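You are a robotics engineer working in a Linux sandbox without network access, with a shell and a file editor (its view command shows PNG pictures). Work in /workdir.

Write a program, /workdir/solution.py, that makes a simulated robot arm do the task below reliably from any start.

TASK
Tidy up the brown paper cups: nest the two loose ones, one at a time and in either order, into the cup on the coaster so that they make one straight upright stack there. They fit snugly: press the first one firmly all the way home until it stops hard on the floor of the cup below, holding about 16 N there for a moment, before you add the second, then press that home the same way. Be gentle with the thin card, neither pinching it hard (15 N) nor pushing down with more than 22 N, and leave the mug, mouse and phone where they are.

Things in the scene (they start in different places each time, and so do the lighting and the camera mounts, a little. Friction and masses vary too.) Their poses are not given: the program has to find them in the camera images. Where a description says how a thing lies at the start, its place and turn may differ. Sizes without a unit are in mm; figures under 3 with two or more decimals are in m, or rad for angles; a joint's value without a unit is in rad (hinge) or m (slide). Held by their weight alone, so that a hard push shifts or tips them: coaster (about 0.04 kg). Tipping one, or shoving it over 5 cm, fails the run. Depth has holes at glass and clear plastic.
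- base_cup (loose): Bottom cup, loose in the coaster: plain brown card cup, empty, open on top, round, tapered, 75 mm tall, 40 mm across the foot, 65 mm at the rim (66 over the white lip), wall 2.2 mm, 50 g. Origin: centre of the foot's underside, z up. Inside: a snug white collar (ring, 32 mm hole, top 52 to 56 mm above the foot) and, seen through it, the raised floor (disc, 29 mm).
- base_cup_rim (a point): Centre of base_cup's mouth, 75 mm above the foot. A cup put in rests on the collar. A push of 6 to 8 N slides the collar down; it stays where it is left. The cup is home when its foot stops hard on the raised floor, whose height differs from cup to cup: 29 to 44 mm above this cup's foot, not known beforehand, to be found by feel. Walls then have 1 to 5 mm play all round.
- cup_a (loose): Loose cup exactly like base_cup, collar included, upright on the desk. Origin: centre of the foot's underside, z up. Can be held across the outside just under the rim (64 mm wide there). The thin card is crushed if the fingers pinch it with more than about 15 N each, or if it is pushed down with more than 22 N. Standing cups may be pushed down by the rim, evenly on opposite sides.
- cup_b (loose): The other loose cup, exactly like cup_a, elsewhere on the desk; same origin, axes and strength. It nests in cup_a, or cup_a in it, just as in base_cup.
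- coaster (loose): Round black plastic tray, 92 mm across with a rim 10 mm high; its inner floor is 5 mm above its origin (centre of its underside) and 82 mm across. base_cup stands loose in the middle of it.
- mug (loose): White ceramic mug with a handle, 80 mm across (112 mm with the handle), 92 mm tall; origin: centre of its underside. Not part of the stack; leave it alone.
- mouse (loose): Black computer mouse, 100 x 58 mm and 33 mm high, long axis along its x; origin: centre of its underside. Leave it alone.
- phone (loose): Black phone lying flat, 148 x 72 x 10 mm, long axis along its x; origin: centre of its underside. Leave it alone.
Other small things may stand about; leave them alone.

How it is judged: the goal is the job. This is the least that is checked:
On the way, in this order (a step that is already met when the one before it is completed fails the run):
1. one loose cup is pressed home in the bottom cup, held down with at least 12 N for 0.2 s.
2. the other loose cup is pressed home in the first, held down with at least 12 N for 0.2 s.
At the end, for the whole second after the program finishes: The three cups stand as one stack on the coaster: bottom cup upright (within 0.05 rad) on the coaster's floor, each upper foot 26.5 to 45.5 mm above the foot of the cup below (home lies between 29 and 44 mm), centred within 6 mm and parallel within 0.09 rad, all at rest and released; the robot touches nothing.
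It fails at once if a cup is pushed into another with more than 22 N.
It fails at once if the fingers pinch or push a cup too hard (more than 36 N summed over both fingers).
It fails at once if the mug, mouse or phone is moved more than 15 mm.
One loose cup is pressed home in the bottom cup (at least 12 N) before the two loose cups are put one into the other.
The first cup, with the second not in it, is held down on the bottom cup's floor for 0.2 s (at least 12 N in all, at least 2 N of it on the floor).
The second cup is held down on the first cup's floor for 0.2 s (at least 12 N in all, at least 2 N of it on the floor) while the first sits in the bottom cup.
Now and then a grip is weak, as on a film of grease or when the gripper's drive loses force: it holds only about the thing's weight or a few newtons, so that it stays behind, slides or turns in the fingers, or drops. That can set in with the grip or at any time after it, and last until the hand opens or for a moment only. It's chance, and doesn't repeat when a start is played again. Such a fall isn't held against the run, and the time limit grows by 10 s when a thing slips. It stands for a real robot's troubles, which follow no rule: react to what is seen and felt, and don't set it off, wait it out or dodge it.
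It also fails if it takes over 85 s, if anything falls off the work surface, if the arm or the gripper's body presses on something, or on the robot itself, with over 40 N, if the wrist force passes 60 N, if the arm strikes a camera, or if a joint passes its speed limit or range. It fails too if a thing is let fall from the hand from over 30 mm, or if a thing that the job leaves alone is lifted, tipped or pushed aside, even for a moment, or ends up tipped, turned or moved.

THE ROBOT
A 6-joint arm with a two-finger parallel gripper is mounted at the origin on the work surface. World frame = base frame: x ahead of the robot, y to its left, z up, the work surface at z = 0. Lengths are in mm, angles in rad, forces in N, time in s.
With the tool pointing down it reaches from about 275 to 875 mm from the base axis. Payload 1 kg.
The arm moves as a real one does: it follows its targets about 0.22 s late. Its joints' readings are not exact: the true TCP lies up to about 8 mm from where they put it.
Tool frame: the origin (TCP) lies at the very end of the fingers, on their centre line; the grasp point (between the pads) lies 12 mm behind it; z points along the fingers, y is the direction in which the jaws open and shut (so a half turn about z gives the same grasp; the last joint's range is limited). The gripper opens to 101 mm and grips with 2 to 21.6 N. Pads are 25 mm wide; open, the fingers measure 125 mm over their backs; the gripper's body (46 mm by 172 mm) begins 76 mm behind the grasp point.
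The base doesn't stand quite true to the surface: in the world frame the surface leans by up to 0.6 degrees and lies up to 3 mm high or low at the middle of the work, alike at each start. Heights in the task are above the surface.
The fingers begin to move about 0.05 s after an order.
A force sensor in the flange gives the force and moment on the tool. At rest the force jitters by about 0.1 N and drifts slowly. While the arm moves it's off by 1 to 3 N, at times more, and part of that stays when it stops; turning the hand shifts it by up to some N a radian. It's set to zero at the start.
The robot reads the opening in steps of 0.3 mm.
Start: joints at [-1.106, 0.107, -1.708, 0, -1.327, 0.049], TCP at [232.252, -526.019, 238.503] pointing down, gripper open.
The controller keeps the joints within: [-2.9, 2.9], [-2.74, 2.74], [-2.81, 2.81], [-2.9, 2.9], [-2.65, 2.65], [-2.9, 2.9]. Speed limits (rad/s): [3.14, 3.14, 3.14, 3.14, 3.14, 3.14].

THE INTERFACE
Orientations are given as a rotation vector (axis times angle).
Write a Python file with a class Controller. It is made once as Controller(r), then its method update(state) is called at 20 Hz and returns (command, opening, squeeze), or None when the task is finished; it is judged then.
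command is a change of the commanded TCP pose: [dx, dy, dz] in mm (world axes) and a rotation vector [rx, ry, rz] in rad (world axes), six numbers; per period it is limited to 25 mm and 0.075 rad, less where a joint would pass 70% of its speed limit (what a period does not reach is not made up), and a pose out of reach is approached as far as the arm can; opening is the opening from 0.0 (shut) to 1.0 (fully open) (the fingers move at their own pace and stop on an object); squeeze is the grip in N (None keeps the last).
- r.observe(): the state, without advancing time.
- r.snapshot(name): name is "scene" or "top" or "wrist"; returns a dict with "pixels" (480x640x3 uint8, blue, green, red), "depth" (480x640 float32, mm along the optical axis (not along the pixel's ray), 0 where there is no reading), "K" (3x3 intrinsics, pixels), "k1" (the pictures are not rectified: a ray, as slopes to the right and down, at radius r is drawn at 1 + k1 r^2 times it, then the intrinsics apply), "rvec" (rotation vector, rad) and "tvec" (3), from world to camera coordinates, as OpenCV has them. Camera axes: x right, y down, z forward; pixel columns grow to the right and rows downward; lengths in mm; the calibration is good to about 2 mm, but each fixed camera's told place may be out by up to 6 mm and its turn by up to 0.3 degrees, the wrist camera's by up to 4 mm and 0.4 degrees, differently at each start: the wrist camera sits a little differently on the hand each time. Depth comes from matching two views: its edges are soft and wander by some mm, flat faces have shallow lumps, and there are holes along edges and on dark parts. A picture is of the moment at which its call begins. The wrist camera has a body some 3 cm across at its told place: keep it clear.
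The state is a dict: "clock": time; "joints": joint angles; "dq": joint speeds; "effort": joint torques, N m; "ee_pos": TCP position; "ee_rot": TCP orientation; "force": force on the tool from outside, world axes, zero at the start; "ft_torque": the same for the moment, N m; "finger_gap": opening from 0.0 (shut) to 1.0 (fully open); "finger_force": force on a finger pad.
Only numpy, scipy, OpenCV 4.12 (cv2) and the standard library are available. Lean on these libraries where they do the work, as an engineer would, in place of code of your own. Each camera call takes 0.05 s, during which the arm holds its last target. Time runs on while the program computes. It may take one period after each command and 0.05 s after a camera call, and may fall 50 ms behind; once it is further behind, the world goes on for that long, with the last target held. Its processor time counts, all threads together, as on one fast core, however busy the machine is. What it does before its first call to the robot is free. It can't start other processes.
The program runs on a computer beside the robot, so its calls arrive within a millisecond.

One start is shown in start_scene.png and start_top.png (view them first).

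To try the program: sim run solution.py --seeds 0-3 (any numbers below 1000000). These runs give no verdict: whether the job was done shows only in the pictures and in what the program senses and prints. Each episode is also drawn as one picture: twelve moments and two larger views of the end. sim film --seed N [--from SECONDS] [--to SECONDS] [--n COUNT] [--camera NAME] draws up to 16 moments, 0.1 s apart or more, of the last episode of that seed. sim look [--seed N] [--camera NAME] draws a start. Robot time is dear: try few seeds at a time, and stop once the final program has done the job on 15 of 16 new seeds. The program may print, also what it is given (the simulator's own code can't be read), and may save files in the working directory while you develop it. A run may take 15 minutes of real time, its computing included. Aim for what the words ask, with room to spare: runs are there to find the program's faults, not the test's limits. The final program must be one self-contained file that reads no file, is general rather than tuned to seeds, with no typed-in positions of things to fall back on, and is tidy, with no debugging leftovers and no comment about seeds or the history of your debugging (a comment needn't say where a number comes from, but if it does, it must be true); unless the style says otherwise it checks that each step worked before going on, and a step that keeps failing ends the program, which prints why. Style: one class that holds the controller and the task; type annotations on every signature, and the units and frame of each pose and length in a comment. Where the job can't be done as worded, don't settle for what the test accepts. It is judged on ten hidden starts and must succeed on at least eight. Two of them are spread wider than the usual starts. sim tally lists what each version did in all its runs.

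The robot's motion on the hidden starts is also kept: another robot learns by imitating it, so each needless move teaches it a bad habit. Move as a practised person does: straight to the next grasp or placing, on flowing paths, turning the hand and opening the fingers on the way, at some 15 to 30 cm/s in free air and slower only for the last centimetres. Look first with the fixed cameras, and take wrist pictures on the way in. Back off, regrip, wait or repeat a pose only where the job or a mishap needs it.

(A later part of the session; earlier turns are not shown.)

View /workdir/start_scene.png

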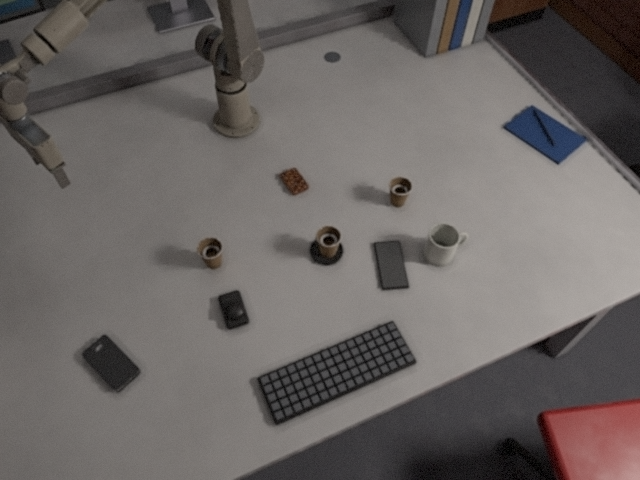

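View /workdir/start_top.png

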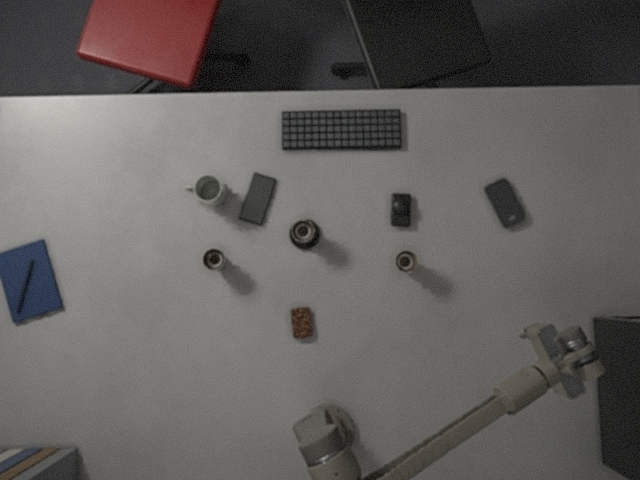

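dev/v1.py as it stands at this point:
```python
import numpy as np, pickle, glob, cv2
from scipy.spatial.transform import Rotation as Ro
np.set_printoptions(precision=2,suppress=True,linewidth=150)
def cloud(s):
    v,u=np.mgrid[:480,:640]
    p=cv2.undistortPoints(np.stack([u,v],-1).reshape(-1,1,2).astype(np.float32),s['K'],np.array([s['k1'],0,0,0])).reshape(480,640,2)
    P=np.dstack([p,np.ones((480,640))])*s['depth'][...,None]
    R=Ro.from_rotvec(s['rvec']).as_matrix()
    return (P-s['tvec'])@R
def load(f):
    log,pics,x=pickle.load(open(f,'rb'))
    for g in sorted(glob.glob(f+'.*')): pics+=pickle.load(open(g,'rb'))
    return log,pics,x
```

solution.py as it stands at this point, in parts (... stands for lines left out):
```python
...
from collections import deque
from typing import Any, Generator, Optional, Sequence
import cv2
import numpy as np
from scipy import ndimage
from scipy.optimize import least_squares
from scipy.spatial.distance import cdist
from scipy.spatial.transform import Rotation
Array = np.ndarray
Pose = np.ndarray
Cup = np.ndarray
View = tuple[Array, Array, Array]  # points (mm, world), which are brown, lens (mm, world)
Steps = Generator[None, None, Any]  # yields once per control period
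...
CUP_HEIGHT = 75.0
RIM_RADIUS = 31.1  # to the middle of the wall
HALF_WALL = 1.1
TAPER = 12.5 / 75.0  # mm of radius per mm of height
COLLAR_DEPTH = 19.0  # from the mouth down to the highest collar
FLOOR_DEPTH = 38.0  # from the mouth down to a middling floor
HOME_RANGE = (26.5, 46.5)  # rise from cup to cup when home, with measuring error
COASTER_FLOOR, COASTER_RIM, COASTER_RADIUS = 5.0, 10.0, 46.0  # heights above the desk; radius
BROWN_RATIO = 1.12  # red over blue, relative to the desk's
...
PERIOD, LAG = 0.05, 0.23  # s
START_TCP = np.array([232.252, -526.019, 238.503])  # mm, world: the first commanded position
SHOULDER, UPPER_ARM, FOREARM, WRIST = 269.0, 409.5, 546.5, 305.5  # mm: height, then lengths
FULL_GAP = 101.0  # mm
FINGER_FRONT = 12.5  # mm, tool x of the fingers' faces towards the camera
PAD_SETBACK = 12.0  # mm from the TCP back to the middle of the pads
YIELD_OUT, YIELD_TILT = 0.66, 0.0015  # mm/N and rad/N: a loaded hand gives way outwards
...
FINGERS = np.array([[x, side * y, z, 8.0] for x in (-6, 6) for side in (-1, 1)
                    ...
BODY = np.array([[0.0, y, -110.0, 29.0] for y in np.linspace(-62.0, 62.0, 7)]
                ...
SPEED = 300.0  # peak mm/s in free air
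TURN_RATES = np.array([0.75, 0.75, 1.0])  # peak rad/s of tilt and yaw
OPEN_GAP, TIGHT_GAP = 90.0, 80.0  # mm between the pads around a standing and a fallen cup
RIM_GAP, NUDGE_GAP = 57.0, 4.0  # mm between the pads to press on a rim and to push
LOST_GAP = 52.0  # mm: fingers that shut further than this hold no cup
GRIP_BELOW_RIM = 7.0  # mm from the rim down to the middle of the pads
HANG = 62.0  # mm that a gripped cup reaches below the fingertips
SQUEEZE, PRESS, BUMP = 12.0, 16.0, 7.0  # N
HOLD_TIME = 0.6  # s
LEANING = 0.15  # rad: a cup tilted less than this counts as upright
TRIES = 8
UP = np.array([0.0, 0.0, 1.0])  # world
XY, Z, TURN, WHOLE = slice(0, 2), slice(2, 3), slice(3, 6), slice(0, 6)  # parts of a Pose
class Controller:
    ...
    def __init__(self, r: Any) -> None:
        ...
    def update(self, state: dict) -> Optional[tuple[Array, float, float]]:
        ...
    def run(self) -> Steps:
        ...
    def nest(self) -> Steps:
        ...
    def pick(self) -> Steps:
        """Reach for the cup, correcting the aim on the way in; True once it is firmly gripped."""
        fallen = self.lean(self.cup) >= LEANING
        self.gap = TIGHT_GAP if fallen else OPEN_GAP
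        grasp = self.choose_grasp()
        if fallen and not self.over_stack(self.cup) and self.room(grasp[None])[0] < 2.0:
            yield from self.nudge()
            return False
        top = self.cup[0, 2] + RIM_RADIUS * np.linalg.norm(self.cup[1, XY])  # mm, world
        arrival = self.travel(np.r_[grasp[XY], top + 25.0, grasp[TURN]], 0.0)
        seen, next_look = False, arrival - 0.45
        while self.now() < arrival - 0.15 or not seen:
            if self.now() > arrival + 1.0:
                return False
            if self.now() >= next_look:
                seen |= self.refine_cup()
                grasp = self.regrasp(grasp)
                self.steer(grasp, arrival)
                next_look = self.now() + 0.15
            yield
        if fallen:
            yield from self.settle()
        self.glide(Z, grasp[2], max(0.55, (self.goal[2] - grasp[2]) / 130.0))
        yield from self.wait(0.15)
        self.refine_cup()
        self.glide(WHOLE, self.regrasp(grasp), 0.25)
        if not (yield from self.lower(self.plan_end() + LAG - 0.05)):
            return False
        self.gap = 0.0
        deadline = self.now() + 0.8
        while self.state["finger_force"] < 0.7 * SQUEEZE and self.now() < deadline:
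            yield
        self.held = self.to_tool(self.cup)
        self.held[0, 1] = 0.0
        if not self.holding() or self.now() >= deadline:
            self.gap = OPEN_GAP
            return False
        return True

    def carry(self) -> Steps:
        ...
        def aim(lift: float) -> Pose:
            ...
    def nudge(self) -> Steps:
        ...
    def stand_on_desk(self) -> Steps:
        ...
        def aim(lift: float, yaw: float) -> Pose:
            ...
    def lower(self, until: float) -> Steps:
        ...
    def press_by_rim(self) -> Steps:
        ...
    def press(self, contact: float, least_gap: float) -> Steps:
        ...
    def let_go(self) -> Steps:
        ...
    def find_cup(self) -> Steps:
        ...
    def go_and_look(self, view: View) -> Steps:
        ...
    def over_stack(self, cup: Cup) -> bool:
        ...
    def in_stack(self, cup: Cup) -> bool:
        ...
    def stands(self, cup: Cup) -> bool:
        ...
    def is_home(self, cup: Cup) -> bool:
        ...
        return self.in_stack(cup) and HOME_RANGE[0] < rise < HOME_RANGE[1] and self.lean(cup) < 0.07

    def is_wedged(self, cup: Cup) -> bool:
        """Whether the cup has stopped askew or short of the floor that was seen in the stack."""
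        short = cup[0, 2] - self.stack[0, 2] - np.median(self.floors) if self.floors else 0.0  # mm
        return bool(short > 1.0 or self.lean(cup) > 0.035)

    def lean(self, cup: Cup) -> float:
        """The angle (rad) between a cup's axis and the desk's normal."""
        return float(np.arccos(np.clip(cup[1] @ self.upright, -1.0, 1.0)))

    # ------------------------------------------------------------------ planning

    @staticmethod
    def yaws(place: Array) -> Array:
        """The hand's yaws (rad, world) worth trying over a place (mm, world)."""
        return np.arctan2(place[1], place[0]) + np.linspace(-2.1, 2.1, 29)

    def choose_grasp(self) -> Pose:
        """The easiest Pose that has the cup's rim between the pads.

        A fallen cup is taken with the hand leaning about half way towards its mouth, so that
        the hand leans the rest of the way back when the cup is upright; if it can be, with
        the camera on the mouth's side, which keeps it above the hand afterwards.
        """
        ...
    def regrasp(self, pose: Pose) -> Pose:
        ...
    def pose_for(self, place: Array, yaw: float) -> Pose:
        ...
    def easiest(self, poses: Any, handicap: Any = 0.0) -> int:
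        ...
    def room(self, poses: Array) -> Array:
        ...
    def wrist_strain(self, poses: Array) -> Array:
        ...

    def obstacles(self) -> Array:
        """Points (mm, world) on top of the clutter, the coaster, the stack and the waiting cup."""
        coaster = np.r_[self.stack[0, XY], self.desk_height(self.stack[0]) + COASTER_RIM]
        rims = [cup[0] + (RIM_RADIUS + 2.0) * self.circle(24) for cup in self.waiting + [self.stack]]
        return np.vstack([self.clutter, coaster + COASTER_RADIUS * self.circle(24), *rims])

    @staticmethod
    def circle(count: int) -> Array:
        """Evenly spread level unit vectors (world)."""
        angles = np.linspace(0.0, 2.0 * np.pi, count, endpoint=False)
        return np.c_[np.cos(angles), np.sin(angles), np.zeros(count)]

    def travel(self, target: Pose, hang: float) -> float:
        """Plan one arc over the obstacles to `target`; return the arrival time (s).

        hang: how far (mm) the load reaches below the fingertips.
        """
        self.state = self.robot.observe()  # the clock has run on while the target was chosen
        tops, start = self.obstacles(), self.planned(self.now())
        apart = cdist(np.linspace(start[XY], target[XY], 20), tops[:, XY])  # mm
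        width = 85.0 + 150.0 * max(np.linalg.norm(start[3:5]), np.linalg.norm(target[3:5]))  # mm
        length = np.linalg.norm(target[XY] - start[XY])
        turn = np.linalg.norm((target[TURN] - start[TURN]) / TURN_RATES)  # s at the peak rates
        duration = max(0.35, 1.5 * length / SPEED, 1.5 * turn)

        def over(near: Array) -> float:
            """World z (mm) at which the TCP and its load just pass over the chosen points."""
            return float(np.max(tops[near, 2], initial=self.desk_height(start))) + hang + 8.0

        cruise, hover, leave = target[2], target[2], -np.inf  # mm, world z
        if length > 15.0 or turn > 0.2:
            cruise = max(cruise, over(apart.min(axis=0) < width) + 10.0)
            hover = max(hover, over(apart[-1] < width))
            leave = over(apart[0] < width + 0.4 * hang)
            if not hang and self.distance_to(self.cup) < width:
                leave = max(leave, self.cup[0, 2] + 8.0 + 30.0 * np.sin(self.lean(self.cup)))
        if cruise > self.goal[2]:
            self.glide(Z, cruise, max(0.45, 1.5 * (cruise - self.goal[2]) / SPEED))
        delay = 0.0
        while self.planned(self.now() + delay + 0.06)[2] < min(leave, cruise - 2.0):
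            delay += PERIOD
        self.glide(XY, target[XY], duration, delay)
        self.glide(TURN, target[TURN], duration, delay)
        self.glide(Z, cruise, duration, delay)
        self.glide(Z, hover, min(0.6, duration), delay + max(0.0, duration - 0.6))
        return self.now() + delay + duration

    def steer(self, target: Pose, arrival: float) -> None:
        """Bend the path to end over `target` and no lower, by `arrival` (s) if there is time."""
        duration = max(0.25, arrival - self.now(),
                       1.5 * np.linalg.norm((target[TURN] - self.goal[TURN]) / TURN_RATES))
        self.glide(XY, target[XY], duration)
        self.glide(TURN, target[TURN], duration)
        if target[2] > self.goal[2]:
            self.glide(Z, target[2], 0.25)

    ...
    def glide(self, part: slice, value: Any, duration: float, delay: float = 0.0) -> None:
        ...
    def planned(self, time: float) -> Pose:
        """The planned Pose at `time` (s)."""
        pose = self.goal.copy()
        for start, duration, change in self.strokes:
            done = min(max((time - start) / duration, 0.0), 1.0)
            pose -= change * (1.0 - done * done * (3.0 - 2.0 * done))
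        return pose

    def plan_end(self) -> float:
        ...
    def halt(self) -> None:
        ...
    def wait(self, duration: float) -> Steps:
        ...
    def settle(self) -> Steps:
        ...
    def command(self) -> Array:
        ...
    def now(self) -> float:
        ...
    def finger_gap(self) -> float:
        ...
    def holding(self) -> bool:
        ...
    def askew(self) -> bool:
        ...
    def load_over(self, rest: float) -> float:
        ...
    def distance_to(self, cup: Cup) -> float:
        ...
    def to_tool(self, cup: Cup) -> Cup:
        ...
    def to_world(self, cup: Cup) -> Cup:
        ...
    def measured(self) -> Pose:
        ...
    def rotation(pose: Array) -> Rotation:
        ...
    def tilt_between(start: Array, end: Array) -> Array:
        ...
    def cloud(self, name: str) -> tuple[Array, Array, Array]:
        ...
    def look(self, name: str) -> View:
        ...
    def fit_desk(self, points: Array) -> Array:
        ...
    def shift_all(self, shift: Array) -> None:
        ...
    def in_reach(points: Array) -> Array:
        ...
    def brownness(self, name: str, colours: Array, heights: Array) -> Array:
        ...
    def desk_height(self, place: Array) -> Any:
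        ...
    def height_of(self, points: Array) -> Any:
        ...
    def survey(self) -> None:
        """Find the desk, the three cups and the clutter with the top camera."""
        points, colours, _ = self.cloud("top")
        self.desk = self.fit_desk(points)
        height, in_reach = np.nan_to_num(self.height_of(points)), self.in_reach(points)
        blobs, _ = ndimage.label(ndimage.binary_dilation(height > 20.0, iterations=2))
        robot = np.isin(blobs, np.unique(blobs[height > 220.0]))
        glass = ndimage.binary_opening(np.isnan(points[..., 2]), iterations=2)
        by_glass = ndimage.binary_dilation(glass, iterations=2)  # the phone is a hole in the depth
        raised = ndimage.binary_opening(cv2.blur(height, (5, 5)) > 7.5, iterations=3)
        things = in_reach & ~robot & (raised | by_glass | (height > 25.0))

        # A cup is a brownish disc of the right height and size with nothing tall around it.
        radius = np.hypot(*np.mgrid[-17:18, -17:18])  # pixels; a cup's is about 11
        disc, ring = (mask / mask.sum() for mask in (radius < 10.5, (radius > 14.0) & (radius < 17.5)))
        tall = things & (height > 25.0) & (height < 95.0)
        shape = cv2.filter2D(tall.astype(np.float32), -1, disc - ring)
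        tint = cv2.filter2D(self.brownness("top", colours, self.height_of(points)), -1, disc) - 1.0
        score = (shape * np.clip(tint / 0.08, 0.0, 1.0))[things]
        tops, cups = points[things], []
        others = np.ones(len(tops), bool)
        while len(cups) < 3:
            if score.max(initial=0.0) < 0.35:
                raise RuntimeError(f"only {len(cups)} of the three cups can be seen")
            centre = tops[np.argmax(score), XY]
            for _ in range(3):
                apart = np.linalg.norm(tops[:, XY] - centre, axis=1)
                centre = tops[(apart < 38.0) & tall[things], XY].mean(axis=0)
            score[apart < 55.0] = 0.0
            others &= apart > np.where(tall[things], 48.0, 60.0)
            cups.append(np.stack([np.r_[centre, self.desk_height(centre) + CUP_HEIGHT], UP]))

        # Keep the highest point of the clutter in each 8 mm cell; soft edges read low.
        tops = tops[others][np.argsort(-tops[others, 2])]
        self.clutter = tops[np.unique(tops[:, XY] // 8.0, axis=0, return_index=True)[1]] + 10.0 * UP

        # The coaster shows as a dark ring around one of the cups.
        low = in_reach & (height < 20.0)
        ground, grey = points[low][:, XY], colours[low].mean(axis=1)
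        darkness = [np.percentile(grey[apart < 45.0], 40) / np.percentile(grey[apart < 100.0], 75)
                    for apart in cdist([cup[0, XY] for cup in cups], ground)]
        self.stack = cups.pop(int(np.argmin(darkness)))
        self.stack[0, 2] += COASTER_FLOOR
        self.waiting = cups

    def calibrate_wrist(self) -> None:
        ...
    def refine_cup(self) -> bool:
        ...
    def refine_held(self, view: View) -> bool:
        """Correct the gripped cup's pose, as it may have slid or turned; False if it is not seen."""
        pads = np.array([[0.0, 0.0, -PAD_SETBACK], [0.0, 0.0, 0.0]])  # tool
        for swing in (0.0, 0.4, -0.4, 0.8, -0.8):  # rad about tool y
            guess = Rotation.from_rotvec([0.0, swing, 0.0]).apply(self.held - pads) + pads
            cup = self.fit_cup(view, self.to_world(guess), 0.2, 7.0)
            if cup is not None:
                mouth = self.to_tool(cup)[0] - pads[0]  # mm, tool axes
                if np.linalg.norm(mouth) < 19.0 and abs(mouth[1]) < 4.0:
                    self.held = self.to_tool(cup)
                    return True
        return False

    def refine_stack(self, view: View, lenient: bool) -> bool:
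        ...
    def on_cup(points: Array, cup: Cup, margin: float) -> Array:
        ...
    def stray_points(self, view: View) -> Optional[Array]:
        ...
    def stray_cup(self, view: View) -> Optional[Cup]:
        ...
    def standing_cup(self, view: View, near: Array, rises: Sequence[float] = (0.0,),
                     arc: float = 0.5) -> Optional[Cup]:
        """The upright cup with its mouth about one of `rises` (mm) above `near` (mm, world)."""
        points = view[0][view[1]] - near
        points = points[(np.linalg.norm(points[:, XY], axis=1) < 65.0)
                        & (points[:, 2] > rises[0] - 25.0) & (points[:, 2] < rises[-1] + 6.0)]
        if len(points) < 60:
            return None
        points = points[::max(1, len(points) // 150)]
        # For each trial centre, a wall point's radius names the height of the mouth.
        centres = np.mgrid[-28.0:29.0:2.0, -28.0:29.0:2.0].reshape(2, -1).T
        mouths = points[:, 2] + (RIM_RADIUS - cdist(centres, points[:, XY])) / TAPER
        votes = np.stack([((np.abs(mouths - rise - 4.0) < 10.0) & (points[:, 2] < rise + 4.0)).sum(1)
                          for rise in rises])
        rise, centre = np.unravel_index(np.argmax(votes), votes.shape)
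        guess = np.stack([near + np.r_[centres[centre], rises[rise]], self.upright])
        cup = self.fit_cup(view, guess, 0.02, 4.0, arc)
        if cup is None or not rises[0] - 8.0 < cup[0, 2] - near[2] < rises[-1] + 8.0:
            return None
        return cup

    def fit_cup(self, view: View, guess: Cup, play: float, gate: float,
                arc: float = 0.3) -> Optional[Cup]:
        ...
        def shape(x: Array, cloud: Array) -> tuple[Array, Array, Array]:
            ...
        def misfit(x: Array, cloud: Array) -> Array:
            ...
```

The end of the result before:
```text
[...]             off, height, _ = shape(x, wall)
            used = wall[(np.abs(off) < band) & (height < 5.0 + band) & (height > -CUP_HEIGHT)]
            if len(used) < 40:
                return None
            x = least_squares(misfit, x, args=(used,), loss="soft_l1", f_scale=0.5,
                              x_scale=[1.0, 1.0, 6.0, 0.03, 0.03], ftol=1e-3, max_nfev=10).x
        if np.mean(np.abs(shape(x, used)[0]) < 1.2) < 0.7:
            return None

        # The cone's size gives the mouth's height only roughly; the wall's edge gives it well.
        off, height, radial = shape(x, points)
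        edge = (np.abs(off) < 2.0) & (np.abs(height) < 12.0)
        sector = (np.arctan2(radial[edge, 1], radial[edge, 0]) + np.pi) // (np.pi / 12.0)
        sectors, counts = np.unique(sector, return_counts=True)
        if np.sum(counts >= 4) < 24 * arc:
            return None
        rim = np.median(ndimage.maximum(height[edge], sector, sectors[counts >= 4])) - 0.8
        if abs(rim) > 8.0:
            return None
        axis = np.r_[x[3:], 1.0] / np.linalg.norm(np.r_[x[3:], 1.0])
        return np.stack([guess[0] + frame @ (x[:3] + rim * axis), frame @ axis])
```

```bash
cd /workdir; cp solution.py dev/before.py; python3 - <<'E'
s=open('solution.py').read()
def rep(a,b,n=1):
    global s
    assert s.count(a)==n,(a,s.count(a)); s=s.replace(a,b)
def between(a,b,new):
    global s
    i=s.index(a);j=s.index(b,i);s=s[:i]+new+s[j:]
between("        tops, start = self.obstacles(), self.planned","    def steer(",'''        start = self.planned(self.now())
        length = np.linalg.norm(target[XY] - start[XY])
        turn = np.linalg.norm((target[TURN] - start[TURN]) / TURN_RATES)  # s at the peak rates
        duration = max(0.35, 1.5 * length / SPEED, 1.5 * turn)
        times = np.linspace(0.0, duration, 24)  # s from setting off

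        # The lowest world z (mm) at which the TCP and its load are clear at each of these times.
        needed = np.full(len(times), -np.inf)
        if length > 15.0 or turn > 0.2:
            path = start[XY] + np.outer(self.ease(times / duration), target[XY] - start[XY])
            width = 85.0 + 150.0 * max(np.linalg.norm(start[3:5]), np.linalg.norm(target[3:5]))
            tops = self.obstacles()
            below = np.where(cdist(path, tops[:, XY]) < width, tops[:, 2], self.desk_height(start))
            needed = below.max(axis=1) + hang + 8.0
            if not hang and self.distance_to(self.cup) < width:
                needed[0] = max(needed[0], self.top_of(self.cup) + 8.0)
        cruise, hover = max(target[2], needed.max() + 10.0), max(target[2], needed[-1])

        if cruise > self.goal[2]:
            self.glide(Z, cruise, max(0.45, 1.5 * (cruise - self.goal[2]) / SPEED))
        delay = 0.0  # s of rising before setting off
        while any(self.planned(self.now() + delay + time + PERIOD)[2] < height
                  for time, height in zip(times, needed)):
            delay += PERIOD
        self.glide(XY, target[XY], duration, delay)
        self.glide(TURN, target[TURN], duration, delay)
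        self.glide(Z, cruise, duration, delay)
        sink = max(duration - 0.6, times[needed > hover].max(initial=0.0) - 0.1, 0.0)  # s
        self.glide(Z, hover, max(0.4, duration - sink), delay + sink)
        return self.now() + delay + duration

''')
rep("""            done = min(max((time - start) / duration, 0.0), 1.0)
            pose -= change * (1.0 - done * done * (3.0 - 2.0 * done))
        return pose
""","""            pose -= change * (1.0 - self.ease(min(max((time - start) / duration, 0.0), 1.0)))
        return pose

    @staticmethod
    def ease(share: Any) -> Any:
        \"\"\"The share of a stroke's way that is done after a share of its time.\"\"\"
        return share * share * (3.0 - 2.0 * share)
""")
rep("""        top = self.cup[0, 2] + RIM_RADIUS * np.linalg.norm(self.cup[1, XY])  # mm, world
        arrival = self.travel(np.r_[grasp[XY], top + 25.0, grasp[TURN]], 0.0)""","""        arrival = self.travel(np.r_[grasp[XY], self.top_of(self.cup) + 25.0, grasp[TURN]], 0.0)""")
rep('''    def lean(self''','''    @staticmethod
    def top_of(cup: Cup) -> float:
        """World z (mm) of the highest point of a cup's rim."""
        return float(cup[0, 2] + RIM_RADIUS * np.linalg.norm(cup[1, XY]))

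    def lean(self''')
rep("""        rims = [cup[0] + (RIM_RADIUS + 2.0) * self.circle(24) for cup in self.waiting + [self.stack]]
        return np.vstack([self.clutter, coaster + COASTER_RADIUS * self.circle(24), *rims])""","""        ring = self.circle(24)
        rims = [cup[0] + (RIM_RADIUS + 2.0) * ring for cup in self.waiting + [self.stack]]
        return np.vstack([self.clutter, coaster + COASTER_RADIUS * ring, *rims])""")
rep("""        disc, ring = (mask / mask.sum() for mask in (radius < 10.5, (radius > 14.0) & (radius < 17.5)))""","""        disc, ring = (mask / mask.sum() for mask in (radius < 10.5, np.abs(radius - 15.75) < 1.75))""")
rep('''"""Correct the gripped cup's pose, as it may have slid or turned; False if it is not seen."""''','''"""Correct the gripped cup's pose, which may have slid or turned; False if not seen."""''')
rep("""        votes = np.stack([((np.abs(mouths - rise - 4.0) < 10.0) & (points[:, 2] < rise + 4.0)).sum(1)
                          for rise in rises])""","""        votes = np.sum([(np.abs(mouths - rise - 4.0) < 10.0) & (points[:, 2] < rise + 4.0)
                        for rise in rises], axis=2)""")
open('solution.py','w').write(s)
E
awk 'length>100{print FILENAME":"FNR": "length}' solution.py
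cd dev; cat > t7.py <<'E'
import sys,importlib;sys.path.insert(0,'..')
from v1 import *
for name in('before','solution'):
  S=importlib.import_module(name)
  class R:
    def observe(s):return s.st
  rows=[]
  for d in(95,110,125,140,155,180,220,300):
    worst=[1e9,1e9]
    for a in np.arange(0,6.28,.4):
        r=R();c=S.Controller(r);c.stack=np.array([[520,0,124.],[0,0,1]]);c.cup=np.array([[520+d*np.cos(a),d*np.sin(a),75],[0,0,1]])
        if not 330<np.linalg.norm(c.cup[0,:2])<800:continue
        c.goal=np.array([520,0,105.,0,0,0]);c.gap=90.;c.state=r.st=dict(clock=0.,ee_pos=c.goal[:3].copy())
        c.glide(S.Z,145,.45);c.state=r.st=dict(c.state,clock=.2)
        g=c.choose_grasp();T=c.travel(np.r_[g[:2],100,g[3:]],0.);c.glide(S.Z,g[2],max(.55,(c.goal[2]-g[2])/130),T-.35)
        P=np.array([c.planned(t) for t in np.arange(.3,T+1,.02)]);worst[0]=min(worst[0],c.room(P).min())
        c.strokes=[];c.gap=0.;c.held=np.array([[0,0,-18.],[0,0,-1]]);c.state=r.st=dict(clock=0.,ee_pos=c.goal[:3].copy())
        T=c.travel(np.r_[520,0,124+77,0,0,0.],62.);P=np.array([c.planned(t) for t in np.arange(0,T,.02)])
        k=np.linalg.norm(P[:,:2]-[520,0],axis=1);h=np.arange(0,76,5.)
        gap=np.hypot(np.maximum(0,k[:,None]-33-(20+h/6)),np.maximum(0,P[:,2:3]-57+h-124));worst[1]=min(worst[1],gap.min())
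    rows.append((d,round(worst[0]),round(worst[1])))
  print(name,'(distance, clearance leaving, clearance carrying)',rows)
E
python3 t7.py
```

```text
before (distance, clearance leaving, clearance carrying) [(95, 10, 20), (110, 10, 20), (125, -7, 20), (140, -2, 20), (155, 4, 10), (180, 13, 18), (220, 14, 20), (300, 14, 20)]
solution (distance, clearance leaving, clearance carrying) [(95, 10, 20), (110, 10, 20), (125, 13, 20), (140, 13, 20), (155, 13, 20), (180, 13, 20), (220, 14, 20), (300, 14, 20)]
```

```bash
cd /workdir; rm -rf dev/old; sim run solution.py --seeds 1000-1007
```

```text
seed 1000: ran (21.95 s, 0.05 s of it while the program computed)
  peaks (forces smoothed over 0.04 s; joint_speed as a share of its limit): {'wrist_N': 15.12, 'joint_speed': 0.2}
  printed:
    Done: three cups stand in one stack.
seed 1001: ran (18.95 s, 0.05 s of it while the program computed)
  peaks (forces smoothed over 0.04 s; joint_speed as a share of its limit): {'wrist_N': 15.01, 'joint_speed': 0.2}
  printed:
    Done: three cups stand in one stack.
seed 1002: ran (18.74 s, 0.09 s of it while the program computed)
  peaks (forces smoothed over 0.04 s; joint_speed as a share of its limit): {'wrist_N': 15.45, 'joint_speed': 0.22}
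  printed:
    Done: three cups stand in one stack.
seed 1003: ran (19.05 s)
  peaks (forces smoothed over 0.04 s; joint_speed as a share of its limit): {'wrist_N': 15.15, 'joint_speed': 0.19}
  printed:
    Done: three cups stand in one stack.
seed 1004: ran (20.4 s)
  peaks (forces smoothed over 0.04 s; joint_speed as a share of its limit): {'wrist_N': 15.18, 'joint_speed': 0.2}
  printed:
    Done: three cups stand in one stack.
seed 1005: ran (19.72 s, 0.07 s of it while the program computed)
  peaks (forces smoothed over 0.04 s; joint_speed as a share of its limit): {'wrist_N': 14.74, 'joint_speed': 0.19}
  printed:
    Done: three cups stand in one stack.
seed 1006: ran (20.85 s)
  peaks (forces smoothed over 0.04 s; joint_speed as a share of its limit): {'wrist_N': 15.16, 'joint_speed': 0.21}
  printed:
    Done: three cups stand in one stack.
seed 1007: ran (17.87 s, 0.07 s of it while the program computed)
  peaks (forces smoothed over 0.04 s; joint_speed as a share of its limit): {'wrist_N': 14.87, 'joint_speed': 0.2}
  printed:
    Done: three cups stand in one stack.
seed 1000 drawn, picture: /workdir/pics/film_46_1000.png
seed 1001 drawn, picture: /workdir/pics/film_46_1001.png
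seed 1002 drawn, picture: /workdir/pics/film_46_1002.png
seed 1003 drawn, picture: /workdir/pics/film_46_1003.png
seed 1004 drawn, picture: /workdir/pics/film_46_1004.png
seed 1005 drawn, picture: /workdir/pics/film_46_1005.png
seed 1006 drawn, picture: /workdir/pics/film_46_1006.png
seed 1007 drawn, picture: /workdir/pics/film_46_1007.png
8 run
```

```bash
cd /workdir; sim run solution.py --seeds 1008-1015 | grep -v drawn; python3 - <<'E'
import cv2,glob,numpy as np
fs=[sorted(glob.glob('pics/film_*_%d.png'%s))[-1] for s in range(1000,1016)]
t=[]
for s,f in zip(range(1000,1016),fs):
    im=cv2.imread(f);a=cv2.resize(im[780:1060,160:440],(240,240));b=cv2.resize(im[490:630,990:1130],(240,240),interpolation=cv2.INTER_CUBIC)
    t.append(cv2.putText(cv2.convertScaleAbs(np.hstack([a,b]),alpha=1.3),str(s),(5,20),0,.7,(0,0,255),2))
cv2.imwrite('dev/a.png',np.vstack([np.hstack(t[i:i+4]) for i in range(0,16,4)]))
E
sim tally | tail -12
```

View /workdir/dev/a.png

```text
seed 1008: ran (19.52 s, 0.07 s of it while the program computed)
  peaks (forces smoothed over 0.04 s; joint_speed as a share of its limit): {'wrist_N': 15.19, 'joint_speed': 0.2}
  printed:
    Done: three cups stand in one stack.
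seed 1009: ran (20.6 s, 0.05 s of it while the program computed)
  peaks (forces smoothed over 0.04 s; joint_speed as a share of its limit): {'wrist_N': 14.9, 'joint_speed': 0.19}
  printed:
    Done: three cups stand in one stack.
seed 1010: ran (21.35 s)
  peaks (forces smoothed over 0.04 s; joint_speed as a share of its limit): {'wrist_N': 15.09, 'joint_speed': 0.19}
  printed:
    Done: three cups stand in one stack.
seed 1011: ran (20.57 s, 0.07 s of it while the program computed)
  peaks (forces smoothed over 0.04 s; joint_speed as a share of its limit): {'wrist_N': 14.93, 'joint_speed': 0.17}
  printed:
    Done: three cups stand in one stack.
seed 1012: ran (19.65 s, 0.05 s of it while the program computed)
  peaks (forces smoothed over 0.04 s; joint_speed as a share of its limit): {'wrist_N': 15.33, 'joint_speed': 0.21}
  printed:
    Done: three cups stand in one stack.
seed 1013: ran (20.83 s, 0.08 s of it while the program computed)
  peaks (forces smoothed over 0.04 s; joint_speed as a share of its limit): {'wrist_N': 15.31, 'joint_speed': 0.18}
  printed:
    Done: three cups stand in one stack.
seed 1014: ran (20.75 s, 0.05 s of it while the program computed)
  peaks (forces smoothed over 0.04 s; joint_speed as a share of its limit): {'wrist_N': 14.97, 'joint_speed': 0.16}
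  printed:
    Done: three cups stand in one stack.
seed 1015: ran (21.01 s, 0.06 s of it while the program computed)
  peaks (forces smoothed over 0.04 s; joint_speed as a share of its limit): {'wrist_N': 15.05, 'joint_speed': 0.2}
  printed:
    Done: three cups stand in one stack.
8 run
version 1, dev/probe0.py: 6 runs, on seeds 0-5; peak wrist force 0 N, highest fall 0 mm, largest shift of a thing to be left alone 0 mm
version 2, dev/probe1.py: 1 runs, on seeds 3; peak wrist force 16 N, highest fall 0 mm, largest shift of a thing to be left alone 0 mm
version 3, dev/logged.py: 3 runs, on seeds 0-2; peak wrist force 20 N, highest fall 0 mm, largest shift of a thing to be left alone 0 mm
version 4, dev/logged.py: 6 runs, on seeds 4-9; peak wrist force 15 N, highest fall 0 mm, largest shift of a thing to be left alone 0 mm
version 5, dev/logged.py: 4 runs, on seeds 6-9; peak wrist force 16 N, highest fall 80 mm, largest shift of a thing to be left alone 0 mm
version 6, dev/logged.py: 4 runs, on seeds 9-12; peak wrist force 16 N, highest fall 78 mm, largest shift of a thing to be left alone 0 mm
version 7, dev/logged.py: 5 runs, on seeds 9-10,12-14; peak wrist force 31 N, highest fall 115 mm, largest shift of a thing to be left alone 9 mm
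version 8, dev/logged.py: 2 runs, on seeds 13-14; peak wrist force 16 N, highest fall 115 mm, largest shift of a thing to be left alone 0 mm
version 9, dev/logged.py: 3 runs, on seeds 15-17; peak wrist force 16 N, highest fall 24 mm, largest shift of a thing to be left alone 0 mm
version 10, dev/logged.py: 4 runs, on seeds 18-21; peak wrist force 15 N, highest fall 116 mm, largest shift of a thing to be left alone 0 mm
version 11, solution.py as it stands: 16 runs, on seeds 1000-1015; peak wrist force 15 N, highest fall 0 mm, largest shift of a thing to be left alone 0 mm
```

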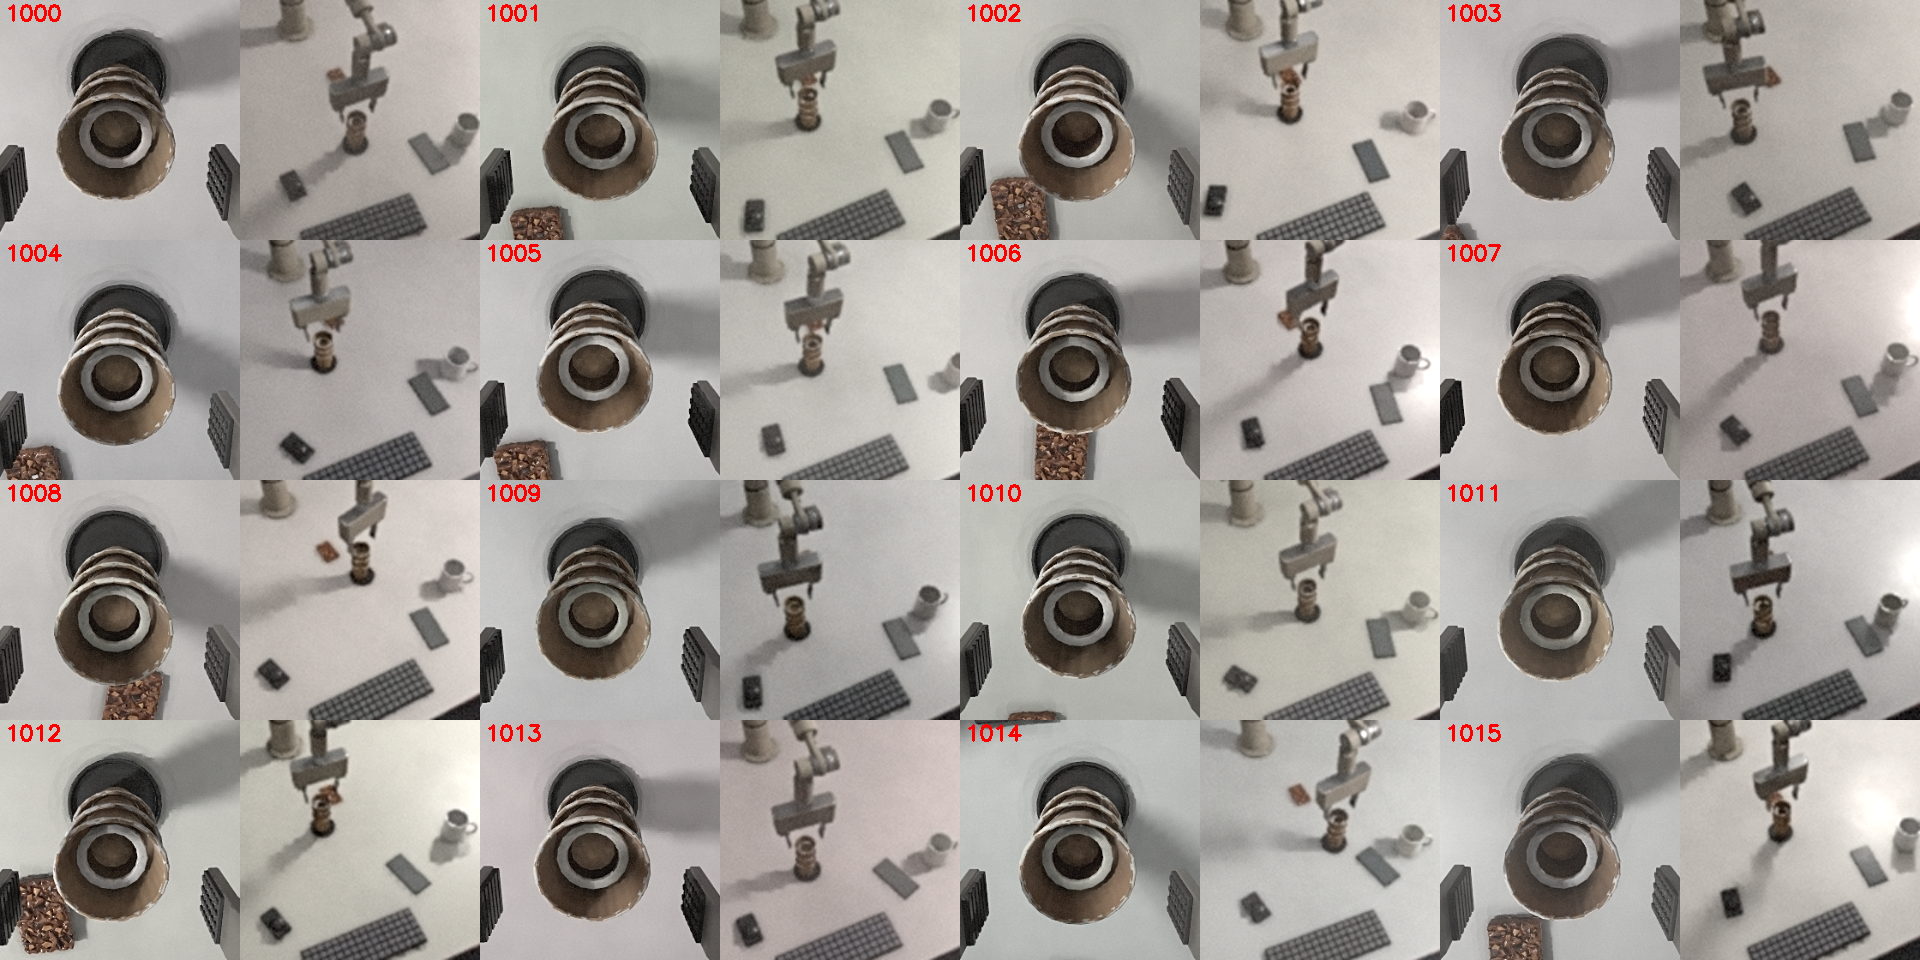

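```bash
cd /workdir/dev; sed -i '/^# motion profile/,$d' t6.py; cat >> t6.py <<'E'
worst=1e9
for ang in np.arange(0,6.2,.8):
  for h in np.arange(0,6.2,.8):
    a=np.array([np.cos(h)*.987,np.sin(h)*.987,.16]);mid=c.stack[0]+150*np.array([np.cos(ang),np.sin(ang),0]);mid[2]=c.desk_height(mid)+26
    c.cup=np.stack([mid+37.5*a,a]);c.goal=np.r_[c.stack[0,:2],190,0,0,0];c.strokes=[];c.gap=80.;g=c.choose_grasp()
    if c.room(g[None])[0]<2: continue
    T=c.travel(np.r_[g[:2],c.top_of(c.cup)+25,g[3:]],0.);P=np.array([c.planned(t) for t in np.arange(0,T+.5,.1)]);worst=min(worst,c.room(P).min())
print('least clearance on the way to a fallen cup: %.0f mm'%worst)
E
python3 t6.py; cd ..; grep -nE "open\(|seed|debug|pickle" solution.py; rm -rf dev/runs dev/*.pkl __pycache__
```

```text
[' 35/0.0', ' 31/0.0', ' -6/0.0 nudge', '-12/0.0 nudge', '-20/0.2 nudge', '-12/0.0 nudge', ' -6/0.0 nudge', ' 31/0.0']
[' 54/0.0', ' 31/0.0', ' -6/0.2 nudge', '-12/0.0 nudge', '-20/0.0 nudge', '-12/0.0 nudge', ' -6/0.0 nudge', ' 31/0.0']
[' 54/0.1', ' 31/0.0', ' -6/0.0 nudge', '-12/0.0 nudge', '-20/0.0 nudge', '-12/0.0 nudge', ' -6/0.0 nudge', ' 31/0.0']
[' 48/0.0', ' 31/0.0', ' -6/0.0 nudge', '-12/0.0 nudge', '-20/0.0 nudge', '-12/0.0 nudge', ' -6/0.1 nudge', ' 31/0.0']
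least clearance on the way to a fallen cup: 24 mm
```

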